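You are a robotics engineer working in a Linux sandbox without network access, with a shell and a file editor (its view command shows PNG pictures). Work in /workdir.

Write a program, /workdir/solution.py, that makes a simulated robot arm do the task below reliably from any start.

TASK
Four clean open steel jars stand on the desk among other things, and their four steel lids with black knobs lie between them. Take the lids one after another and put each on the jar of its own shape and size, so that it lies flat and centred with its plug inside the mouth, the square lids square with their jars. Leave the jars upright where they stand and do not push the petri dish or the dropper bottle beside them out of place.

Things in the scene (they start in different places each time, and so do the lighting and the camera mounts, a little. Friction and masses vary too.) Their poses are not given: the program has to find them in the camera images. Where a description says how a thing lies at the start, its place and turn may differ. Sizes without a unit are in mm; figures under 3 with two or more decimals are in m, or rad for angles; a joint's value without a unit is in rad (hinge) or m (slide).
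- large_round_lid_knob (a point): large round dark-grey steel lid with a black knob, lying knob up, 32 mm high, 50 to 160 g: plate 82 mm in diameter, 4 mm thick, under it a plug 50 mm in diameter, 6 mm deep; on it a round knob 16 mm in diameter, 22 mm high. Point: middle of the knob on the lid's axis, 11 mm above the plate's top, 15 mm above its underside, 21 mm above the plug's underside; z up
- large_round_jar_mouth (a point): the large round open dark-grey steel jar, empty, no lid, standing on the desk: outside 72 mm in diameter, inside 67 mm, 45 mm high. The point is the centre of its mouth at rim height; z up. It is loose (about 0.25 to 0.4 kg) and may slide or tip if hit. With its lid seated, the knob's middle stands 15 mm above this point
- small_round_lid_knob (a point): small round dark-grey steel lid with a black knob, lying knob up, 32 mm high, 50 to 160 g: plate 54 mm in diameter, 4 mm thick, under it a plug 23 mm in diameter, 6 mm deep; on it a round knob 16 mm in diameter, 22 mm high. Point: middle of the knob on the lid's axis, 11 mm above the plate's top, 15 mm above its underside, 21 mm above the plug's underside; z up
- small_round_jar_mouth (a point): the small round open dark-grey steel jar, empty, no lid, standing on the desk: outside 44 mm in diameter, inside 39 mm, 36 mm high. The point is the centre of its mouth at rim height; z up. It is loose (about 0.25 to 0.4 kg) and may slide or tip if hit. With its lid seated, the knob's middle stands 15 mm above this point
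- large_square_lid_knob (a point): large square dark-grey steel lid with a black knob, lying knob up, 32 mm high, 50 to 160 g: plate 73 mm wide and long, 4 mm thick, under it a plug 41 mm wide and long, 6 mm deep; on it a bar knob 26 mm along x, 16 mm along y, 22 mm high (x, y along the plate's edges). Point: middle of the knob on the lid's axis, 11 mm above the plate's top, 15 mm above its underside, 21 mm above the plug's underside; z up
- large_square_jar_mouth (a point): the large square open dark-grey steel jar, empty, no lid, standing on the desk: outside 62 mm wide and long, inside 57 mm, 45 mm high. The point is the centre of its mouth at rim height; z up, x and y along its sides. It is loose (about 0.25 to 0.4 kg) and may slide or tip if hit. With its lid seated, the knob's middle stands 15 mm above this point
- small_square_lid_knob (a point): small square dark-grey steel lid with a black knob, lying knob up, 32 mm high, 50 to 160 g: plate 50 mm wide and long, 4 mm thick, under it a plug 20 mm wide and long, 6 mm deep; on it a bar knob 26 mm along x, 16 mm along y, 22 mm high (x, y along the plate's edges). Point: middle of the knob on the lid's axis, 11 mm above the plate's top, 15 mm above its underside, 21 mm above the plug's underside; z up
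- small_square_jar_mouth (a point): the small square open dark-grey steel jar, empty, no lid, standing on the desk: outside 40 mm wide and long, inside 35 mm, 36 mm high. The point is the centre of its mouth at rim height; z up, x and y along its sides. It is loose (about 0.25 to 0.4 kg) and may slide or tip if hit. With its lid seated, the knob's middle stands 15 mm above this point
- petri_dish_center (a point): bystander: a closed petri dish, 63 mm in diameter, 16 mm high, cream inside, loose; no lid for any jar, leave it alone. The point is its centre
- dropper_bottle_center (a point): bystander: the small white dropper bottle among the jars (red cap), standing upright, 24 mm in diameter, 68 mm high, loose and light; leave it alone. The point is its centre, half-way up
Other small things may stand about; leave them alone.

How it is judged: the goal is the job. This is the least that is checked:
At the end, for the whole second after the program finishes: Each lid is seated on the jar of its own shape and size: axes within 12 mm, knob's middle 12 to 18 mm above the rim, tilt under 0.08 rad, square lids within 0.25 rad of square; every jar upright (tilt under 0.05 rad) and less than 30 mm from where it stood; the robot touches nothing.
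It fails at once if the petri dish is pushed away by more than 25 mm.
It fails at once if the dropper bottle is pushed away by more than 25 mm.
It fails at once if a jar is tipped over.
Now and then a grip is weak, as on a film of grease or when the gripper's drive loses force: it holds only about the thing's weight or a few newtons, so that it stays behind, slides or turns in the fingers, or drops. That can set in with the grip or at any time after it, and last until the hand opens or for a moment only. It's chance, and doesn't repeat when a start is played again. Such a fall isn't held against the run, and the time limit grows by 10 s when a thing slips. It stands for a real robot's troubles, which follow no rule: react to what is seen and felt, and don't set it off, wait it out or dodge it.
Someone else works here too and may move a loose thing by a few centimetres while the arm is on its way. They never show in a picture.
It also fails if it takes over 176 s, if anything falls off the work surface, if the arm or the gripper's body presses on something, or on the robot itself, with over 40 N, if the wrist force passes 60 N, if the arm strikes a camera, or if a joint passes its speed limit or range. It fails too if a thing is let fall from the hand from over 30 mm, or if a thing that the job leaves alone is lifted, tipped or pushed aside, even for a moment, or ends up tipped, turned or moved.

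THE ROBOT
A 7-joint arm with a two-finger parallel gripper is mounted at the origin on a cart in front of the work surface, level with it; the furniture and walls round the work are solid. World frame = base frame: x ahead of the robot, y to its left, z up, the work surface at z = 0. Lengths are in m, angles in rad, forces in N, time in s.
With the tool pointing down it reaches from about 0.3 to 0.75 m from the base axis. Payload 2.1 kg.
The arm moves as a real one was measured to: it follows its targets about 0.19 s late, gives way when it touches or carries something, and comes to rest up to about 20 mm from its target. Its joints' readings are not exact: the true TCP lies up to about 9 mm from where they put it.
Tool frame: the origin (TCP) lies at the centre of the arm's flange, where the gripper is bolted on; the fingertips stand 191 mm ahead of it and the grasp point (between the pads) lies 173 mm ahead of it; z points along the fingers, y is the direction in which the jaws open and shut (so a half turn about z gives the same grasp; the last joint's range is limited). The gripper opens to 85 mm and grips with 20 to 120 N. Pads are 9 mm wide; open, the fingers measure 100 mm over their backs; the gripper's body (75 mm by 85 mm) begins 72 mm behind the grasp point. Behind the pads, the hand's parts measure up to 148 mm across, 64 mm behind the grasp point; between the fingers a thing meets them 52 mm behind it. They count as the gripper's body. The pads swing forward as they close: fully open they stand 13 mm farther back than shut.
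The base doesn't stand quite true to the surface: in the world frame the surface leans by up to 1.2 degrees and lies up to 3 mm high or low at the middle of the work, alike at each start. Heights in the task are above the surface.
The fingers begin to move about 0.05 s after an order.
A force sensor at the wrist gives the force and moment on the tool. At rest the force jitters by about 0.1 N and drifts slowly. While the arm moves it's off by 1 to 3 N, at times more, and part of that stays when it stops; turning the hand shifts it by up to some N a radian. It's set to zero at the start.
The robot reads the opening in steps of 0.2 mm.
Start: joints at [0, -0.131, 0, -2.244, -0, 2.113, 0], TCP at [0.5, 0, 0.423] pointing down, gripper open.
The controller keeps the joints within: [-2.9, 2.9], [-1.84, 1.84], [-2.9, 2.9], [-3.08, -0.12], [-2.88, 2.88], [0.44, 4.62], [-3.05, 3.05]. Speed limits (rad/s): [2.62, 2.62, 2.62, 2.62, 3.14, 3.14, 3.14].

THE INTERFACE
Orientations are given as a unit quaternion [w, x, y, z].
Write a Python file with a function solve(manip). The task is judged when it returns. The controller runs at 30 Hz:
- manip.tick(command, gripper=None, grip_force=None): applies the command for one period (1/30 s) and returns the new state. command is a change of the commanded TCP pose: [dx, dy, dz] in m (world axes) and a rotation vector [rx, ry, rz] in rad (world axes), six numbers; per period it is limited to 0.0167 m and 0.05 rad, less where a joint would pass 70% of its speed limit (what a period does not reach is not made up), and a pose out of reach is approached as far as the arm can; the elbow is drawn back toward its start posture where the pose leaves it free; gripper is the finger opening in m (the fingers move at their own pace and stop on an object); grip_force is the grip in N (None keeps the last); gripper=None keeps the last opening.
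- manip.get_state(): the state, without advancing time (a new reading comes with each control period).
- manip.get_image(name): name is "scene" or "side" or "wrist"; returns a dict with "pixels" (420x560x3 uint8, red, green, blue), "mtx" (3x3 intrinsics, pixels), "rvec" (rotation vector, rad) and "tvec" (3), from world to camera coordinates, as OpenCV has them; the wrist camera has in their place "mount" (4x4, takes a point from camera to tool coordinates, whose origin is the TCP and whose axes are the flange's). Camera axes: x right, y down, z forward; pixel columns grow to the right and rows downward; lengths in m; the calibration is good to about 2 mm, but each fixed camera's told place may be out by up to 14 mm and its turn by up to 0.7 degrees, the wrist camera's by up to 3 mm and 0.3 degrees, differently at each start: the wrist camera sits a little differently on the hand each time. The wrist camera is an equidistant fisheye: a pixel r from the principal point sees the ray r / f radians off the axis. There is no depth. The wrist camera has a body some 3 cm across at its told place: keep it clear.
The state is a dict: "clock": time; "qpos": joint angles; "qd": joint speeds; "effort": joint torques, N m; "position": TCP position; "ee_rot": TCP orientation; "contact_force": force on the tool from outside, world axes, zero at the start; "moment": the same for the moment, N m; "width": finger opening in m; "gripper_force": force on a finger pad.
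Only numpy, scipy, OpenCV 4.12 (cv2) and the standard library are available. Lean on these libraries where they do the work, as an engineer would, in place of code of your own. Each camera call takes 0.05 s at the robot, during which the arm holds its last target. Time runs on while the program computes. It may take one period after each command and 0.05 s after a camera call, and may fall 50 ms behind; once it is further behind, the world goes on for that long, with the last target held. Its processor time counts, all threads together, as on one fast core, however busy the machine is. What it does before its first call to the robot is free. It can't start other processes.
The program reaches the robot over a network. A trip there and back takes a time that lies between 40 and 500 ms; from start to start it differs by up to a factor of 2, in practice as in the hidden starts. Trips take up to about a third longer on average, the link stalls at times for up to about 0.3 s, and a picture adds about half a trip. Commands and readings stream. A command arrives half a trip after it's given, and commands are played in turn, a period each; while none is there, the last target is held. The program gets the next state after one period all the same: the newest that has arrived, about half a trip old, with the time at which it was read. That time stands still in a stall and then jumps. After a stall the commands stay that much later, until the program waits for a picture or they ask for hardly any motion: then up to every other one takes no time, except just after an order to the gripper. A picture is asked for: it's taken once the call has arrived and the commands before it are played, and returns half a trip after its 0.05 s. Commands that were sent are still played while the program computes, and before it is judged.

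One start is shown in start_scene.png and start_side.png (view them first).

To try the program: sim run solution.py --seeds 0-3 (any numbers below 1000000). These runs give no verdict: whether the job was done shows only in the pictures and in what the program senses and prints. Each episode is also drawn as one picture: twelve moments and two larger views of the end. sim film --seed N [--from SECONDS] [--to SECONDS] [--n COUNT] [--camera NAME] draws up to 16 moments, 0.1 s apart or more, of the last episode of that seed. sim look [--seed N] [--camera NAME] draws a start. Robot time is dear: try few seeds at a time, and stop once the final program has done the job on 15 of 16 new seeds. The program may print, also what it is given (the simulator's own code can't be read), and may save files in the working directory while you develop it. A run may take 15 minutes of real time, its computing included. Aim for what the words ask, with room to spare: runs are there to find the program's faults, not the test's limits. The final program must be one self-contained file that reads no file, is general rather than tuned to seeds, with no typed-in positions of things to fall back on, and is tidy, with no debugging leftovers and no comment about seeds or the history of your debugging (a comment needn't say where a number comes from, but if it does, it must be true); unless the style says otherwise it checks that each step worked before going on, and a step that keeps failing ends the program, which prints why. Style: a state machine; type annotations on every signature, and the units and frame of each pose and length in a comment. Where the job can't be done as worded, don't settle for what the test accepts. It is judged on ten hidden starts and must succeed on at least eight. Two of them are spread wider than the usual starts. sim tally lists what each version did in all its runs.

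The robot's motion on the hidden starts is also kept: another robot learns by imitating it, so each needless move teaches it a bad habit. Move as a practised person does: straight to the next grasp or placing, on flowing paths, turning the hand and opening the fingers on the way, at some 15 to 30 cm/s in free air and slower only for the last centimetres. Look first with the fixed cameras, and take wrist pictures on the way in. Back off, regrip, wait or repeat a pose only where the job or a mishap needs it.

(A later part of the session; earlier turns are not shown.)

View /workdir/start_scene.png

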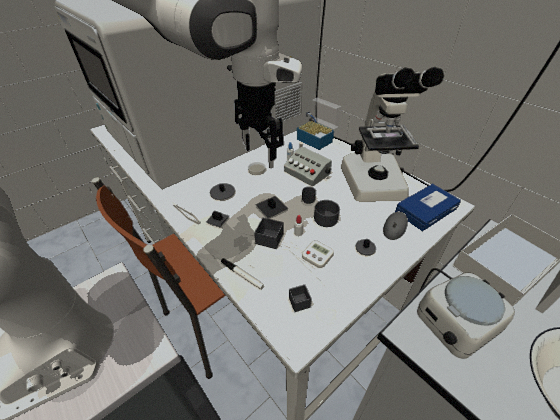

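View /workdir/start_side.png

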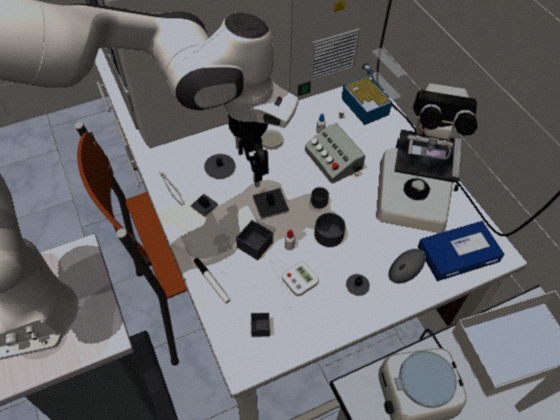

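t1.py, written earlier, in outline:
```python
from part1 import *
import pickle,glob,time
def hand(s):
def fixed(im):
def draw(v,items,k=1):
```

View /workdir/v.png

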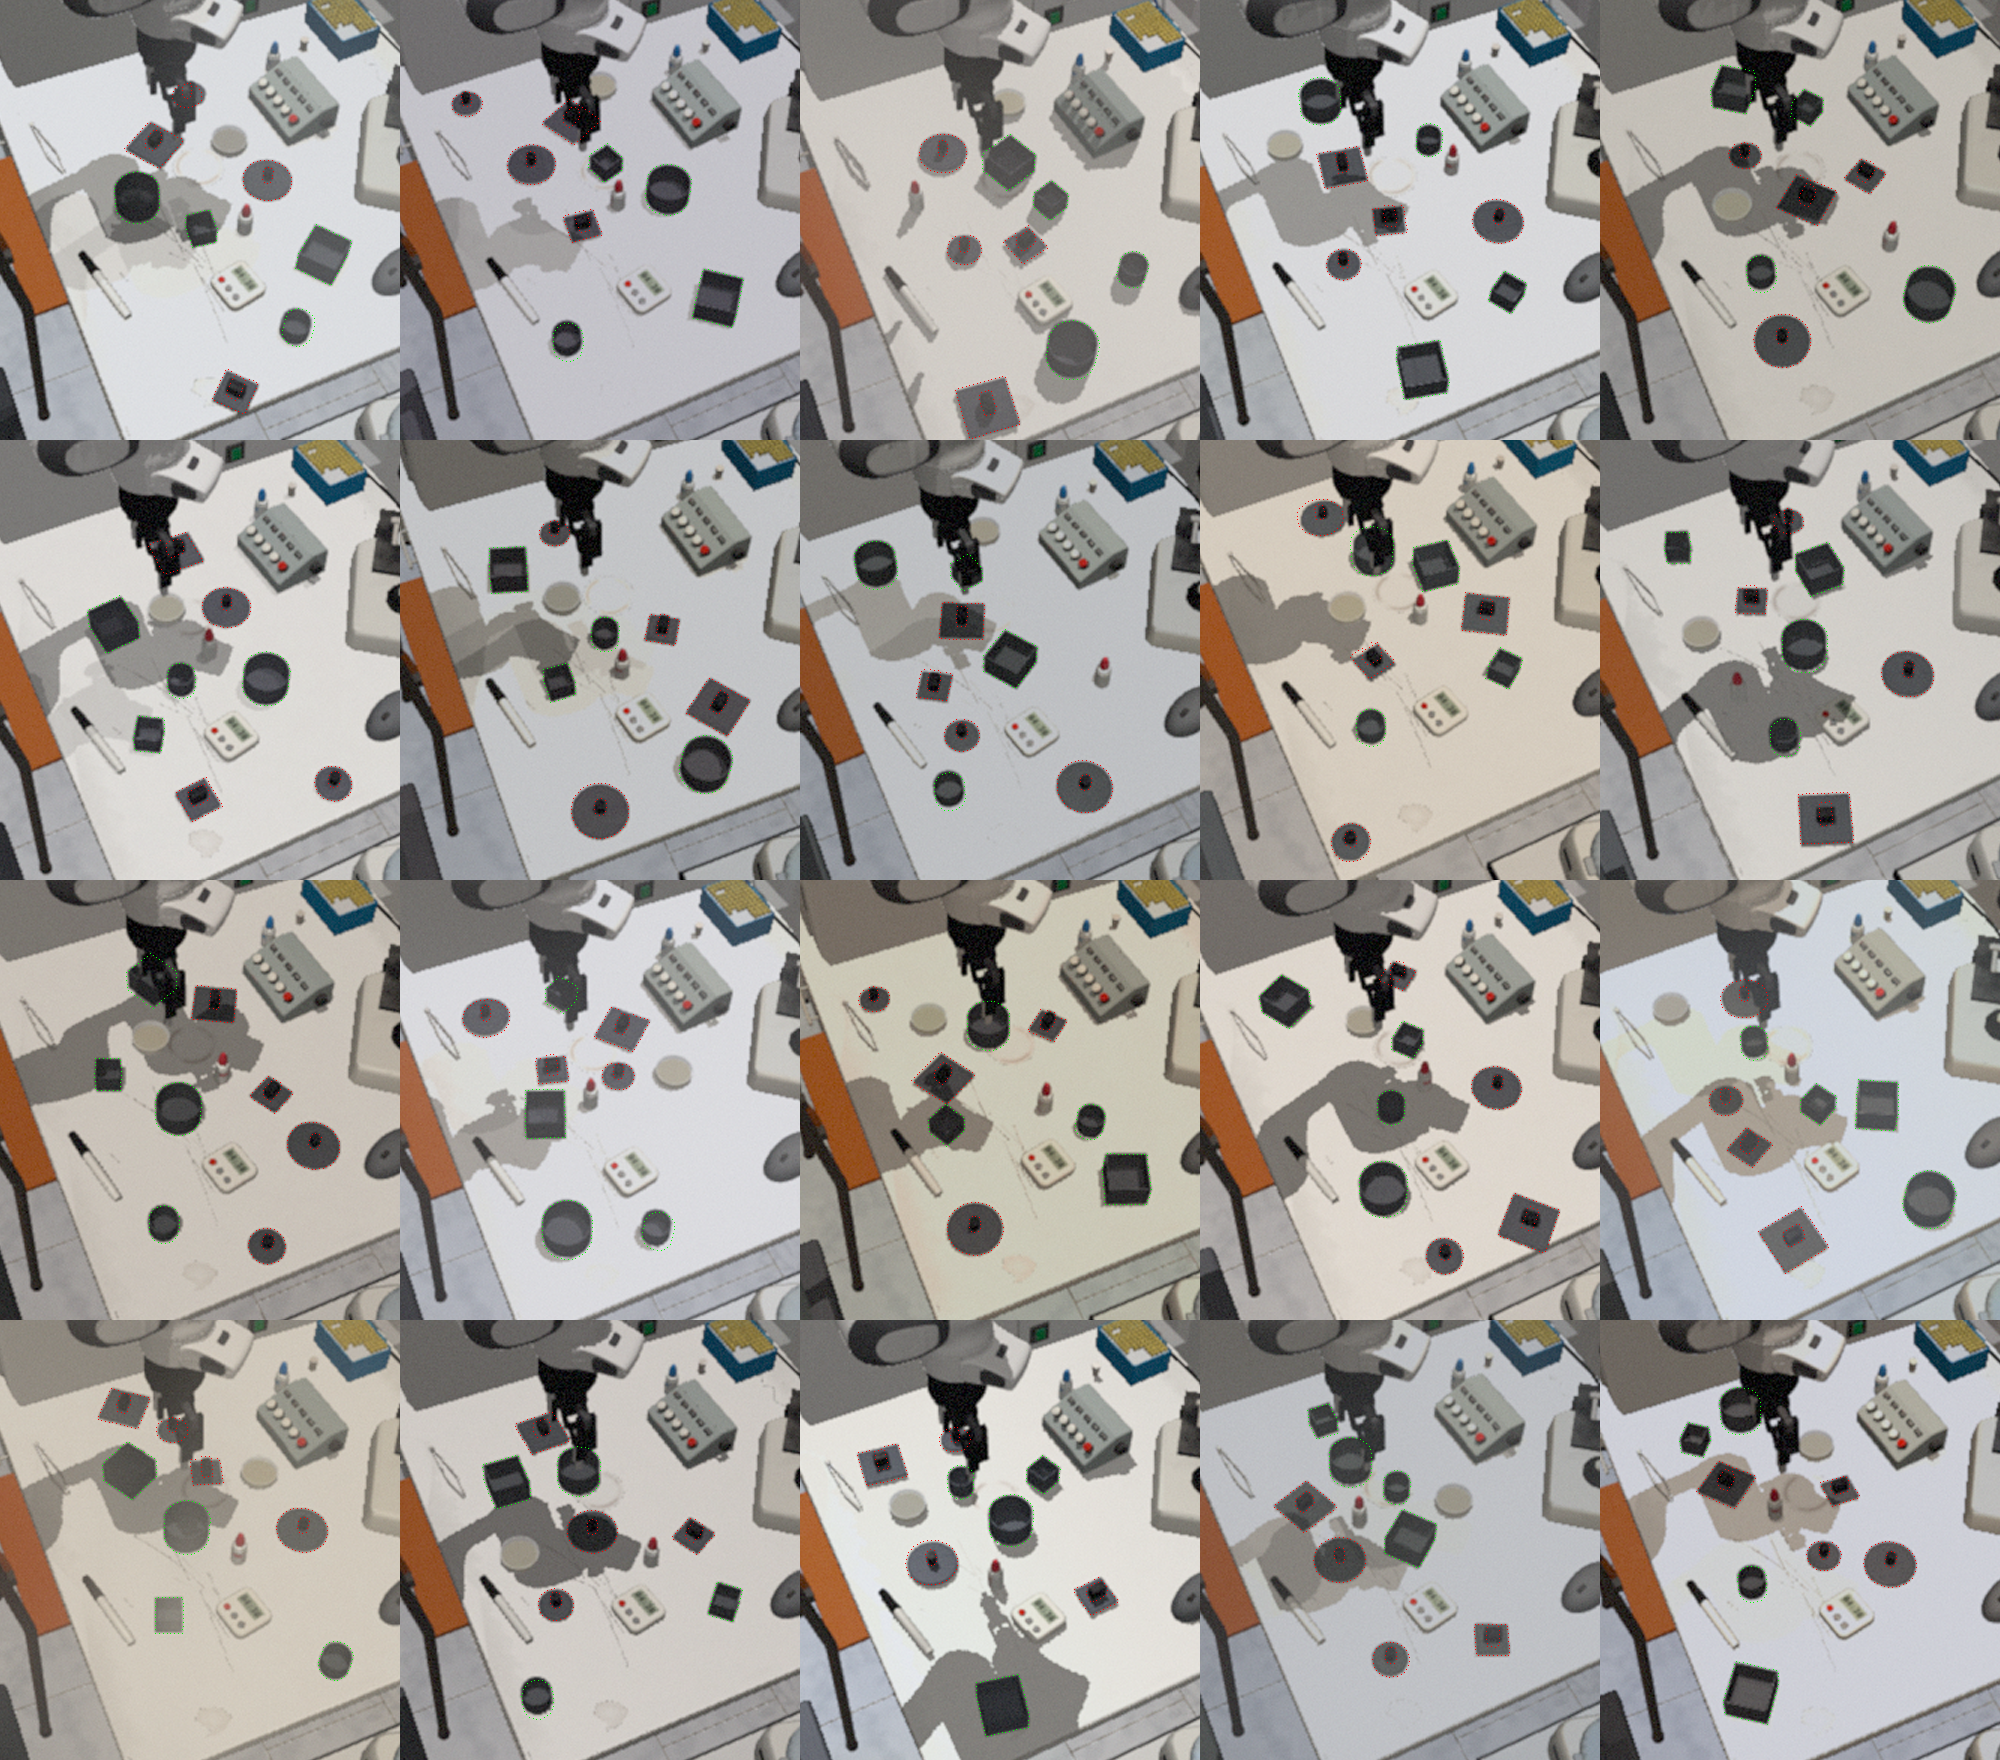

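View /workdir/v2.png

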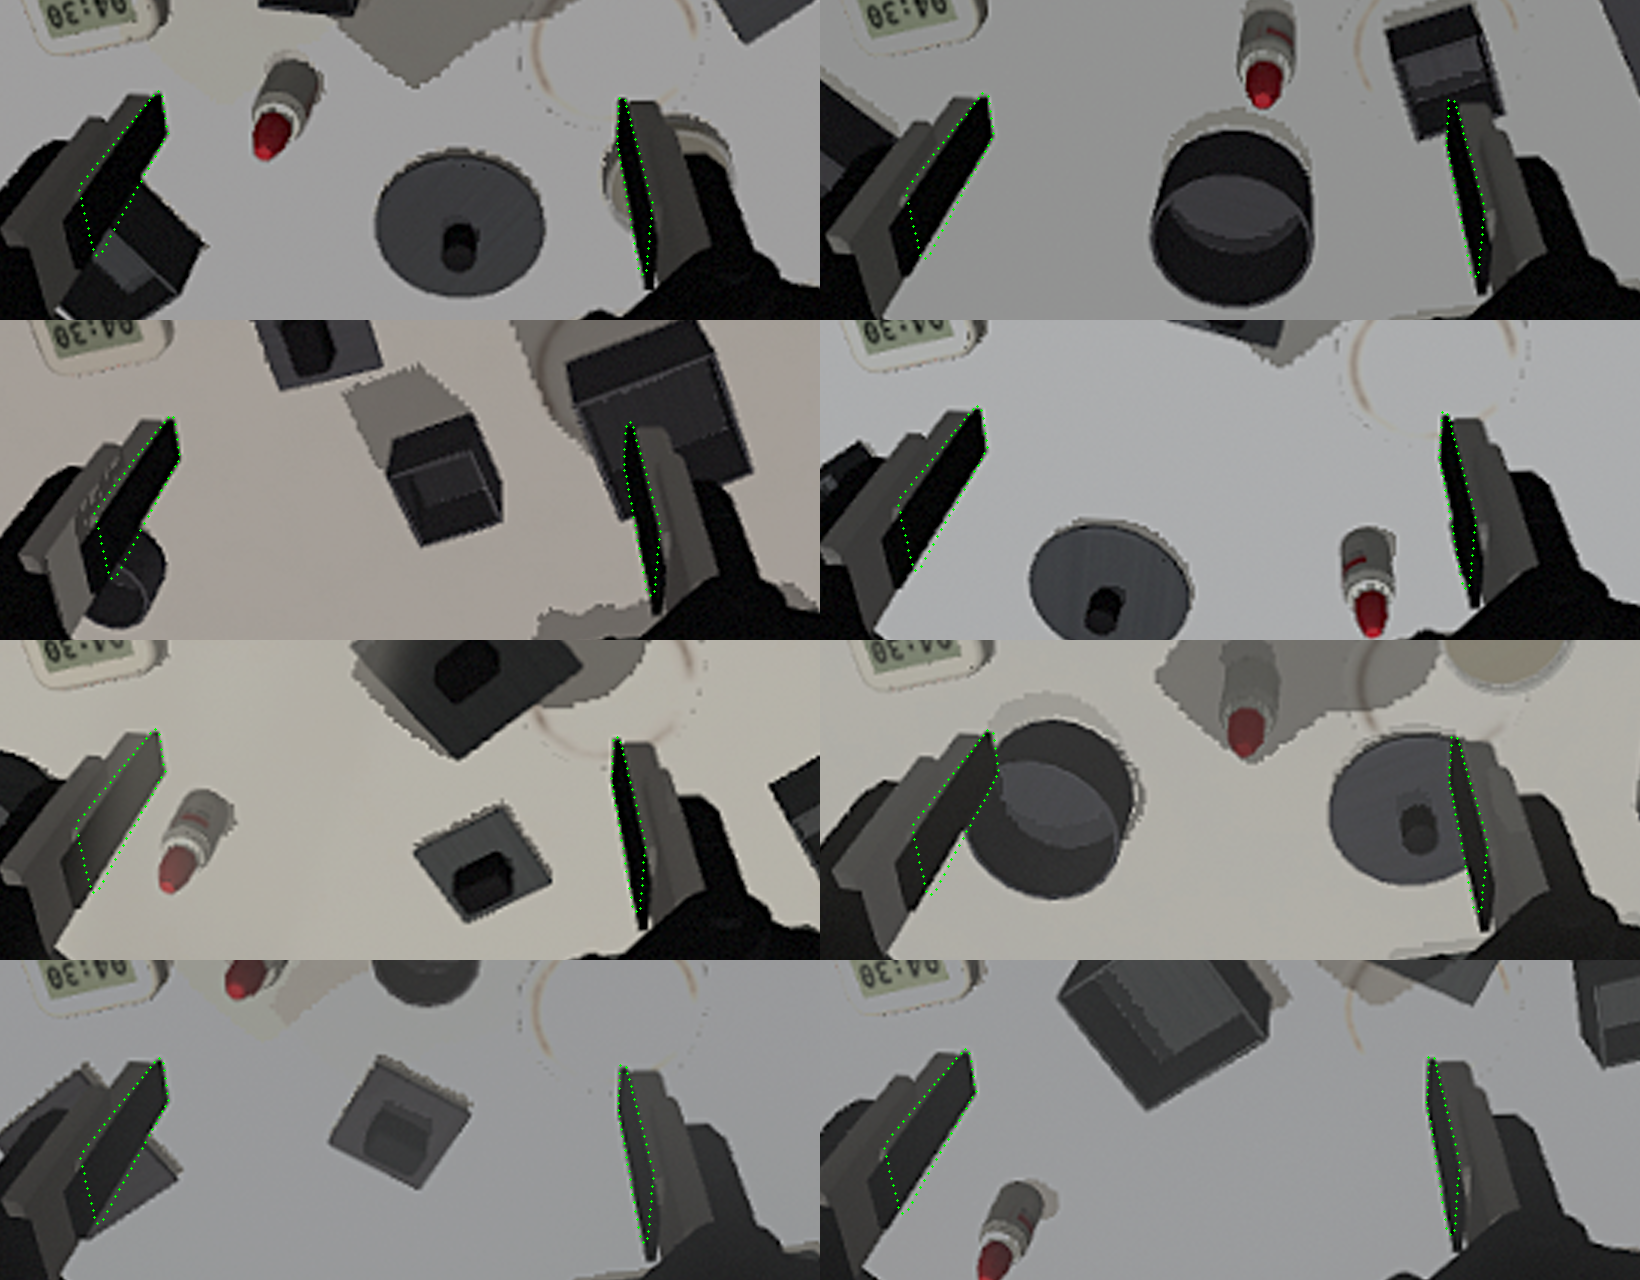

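```bash
cd /workdir; cat > t2.py <<'E'
from t1 import *
from scipy.optimize import minimize
D=[pickle.load(open(fn,'rb')) for fn in sorted(glob.glob('data/?_*.pkl'))]
items=[(d['wrist'],d['state']) for d in D]+[d['pics'][0] for d in D if d.get('pics')]
V=[(View(im,np.linalg.inv(HAND_IN_TOOL)@im['mount'],True),s['width']) for im,s in items]
def ev(p,pr=False):
    o=[]
    for v,w in V:
        a,b,l,t,f0=p/1e3; tip=fingertip_height(w); f=w/2+f0
        pad=np.vstack([box((-a,a),(f,f+t),(tip,)),box((-b,b),(f,f+t),(tip+l,))])
        r=fit_outline(v,Shape('',True,w,[pad,pad*[1,-1,1]]),np.eye(4),(.004,.004,0,0,0,0),(.002,.002,.0015,0,0,0)); o.append([*r.pose[:3,3]*1e3,r.match])
    o=np.array(o)
    if pr: print(o[[0,20,1,21,16,22,17,23,18,24,19,25]],o[:20].mean(0),o[:20].std(0),o.min(0))
    return -o[:,3].mean()
p=np.array([4.5,6.8,45,1,0]); r=minimize(ev,p,method='Nelder-Mead',options=dict(maxfev=200,initial_simplex=np.vstack([p,p+np.diag([.4,.5,1.5,.4,.3])]))); print(r.x); ev(r.x,1)
d=D[9]; w=wrist(d['wrist'],d['state']); ims=[]
for n in('scene','side'):
    v=fixed(d[n]); v.pose=align(v,sight(v,LIDS+JARS),sight(w,LIDS+JARS))@v.pose; ims.append(v)
pickle.dump([v.pose for v in ims],open('cams.pkl','wb'))
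for d2 in D[:10:3]:
  w=wrist(d2['wrist'],d2['state'])
  px=np.array([[450+np.argmin(np.diff(w.grey[r,450:530]))+.5,r] for r in (100,150,200,250,300)]); print(w.on_level(w.rays(px),0).T*1e3)
cv2.imwrite('v.png',np.hstack([draw(v,[],3)[:750,600:1560] for v in ims]))
E
python3 t2.py
```

View /workdir/v.png

```text
[ 4.57  4.59 45.14  1.38  0.35]
[[ 1.52 -0.49 -0.13  0.94]
 [ 2.02 -0.66 -0.84  0.95]
 [ 1.38  1.22  1.39  0.97]
 [ 1.9   1.03  0.42  0.96]
 [ 1.08  0.37  0.53  0.97]
 [ 1.5   0.24 -0.18  0.94]
 [ 3.43  0.66 -1.2   0.96]
 [ 3.87  0.56 -2.    0.93]
 [ 0.88  0.38 -2.88  0.94]
 [ 1.26  0.2  -3.54  0.87]
 [-0.88  0.97 -2.13  0.96]
 [-0.52  0.9  -2.58  0.93]] [ 1.71  0.1  -0.2   0.96] [1.25 1.17 1.22 0.01] [-0.88 -2.49 -3.54  0.87]
  pads 0.085 [1.49 1.38 1.11] 0.63
  pads 0.085 [ 0.63 -0.2   1.36] 0.65
[[372.01 445.57 521.47 603.41 696.38]
 [346.83 349.57 352.78 354.53 357.19]]
  pads 0.085 [-0.81  0.14  1.9 ] 0.60
[[373.58 447.04 522.88 604.69 697.28]
 [346.1  348.83 349.98 353.79 354.19]]
  pads 0.085 [1.81 0.   1.89] 0.63
[[370.63 444.21 520.18 602.01 694.87]
 [348.23 350.99 352.19 353.94 356.6 ]]
  pads 0.085 [1.49 1.38 1.11] 0.63
[[371.16 444.77 520.76 602.74 695.51]
 [345.49 348.23 349.38 353.2  353.6 ]]
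```

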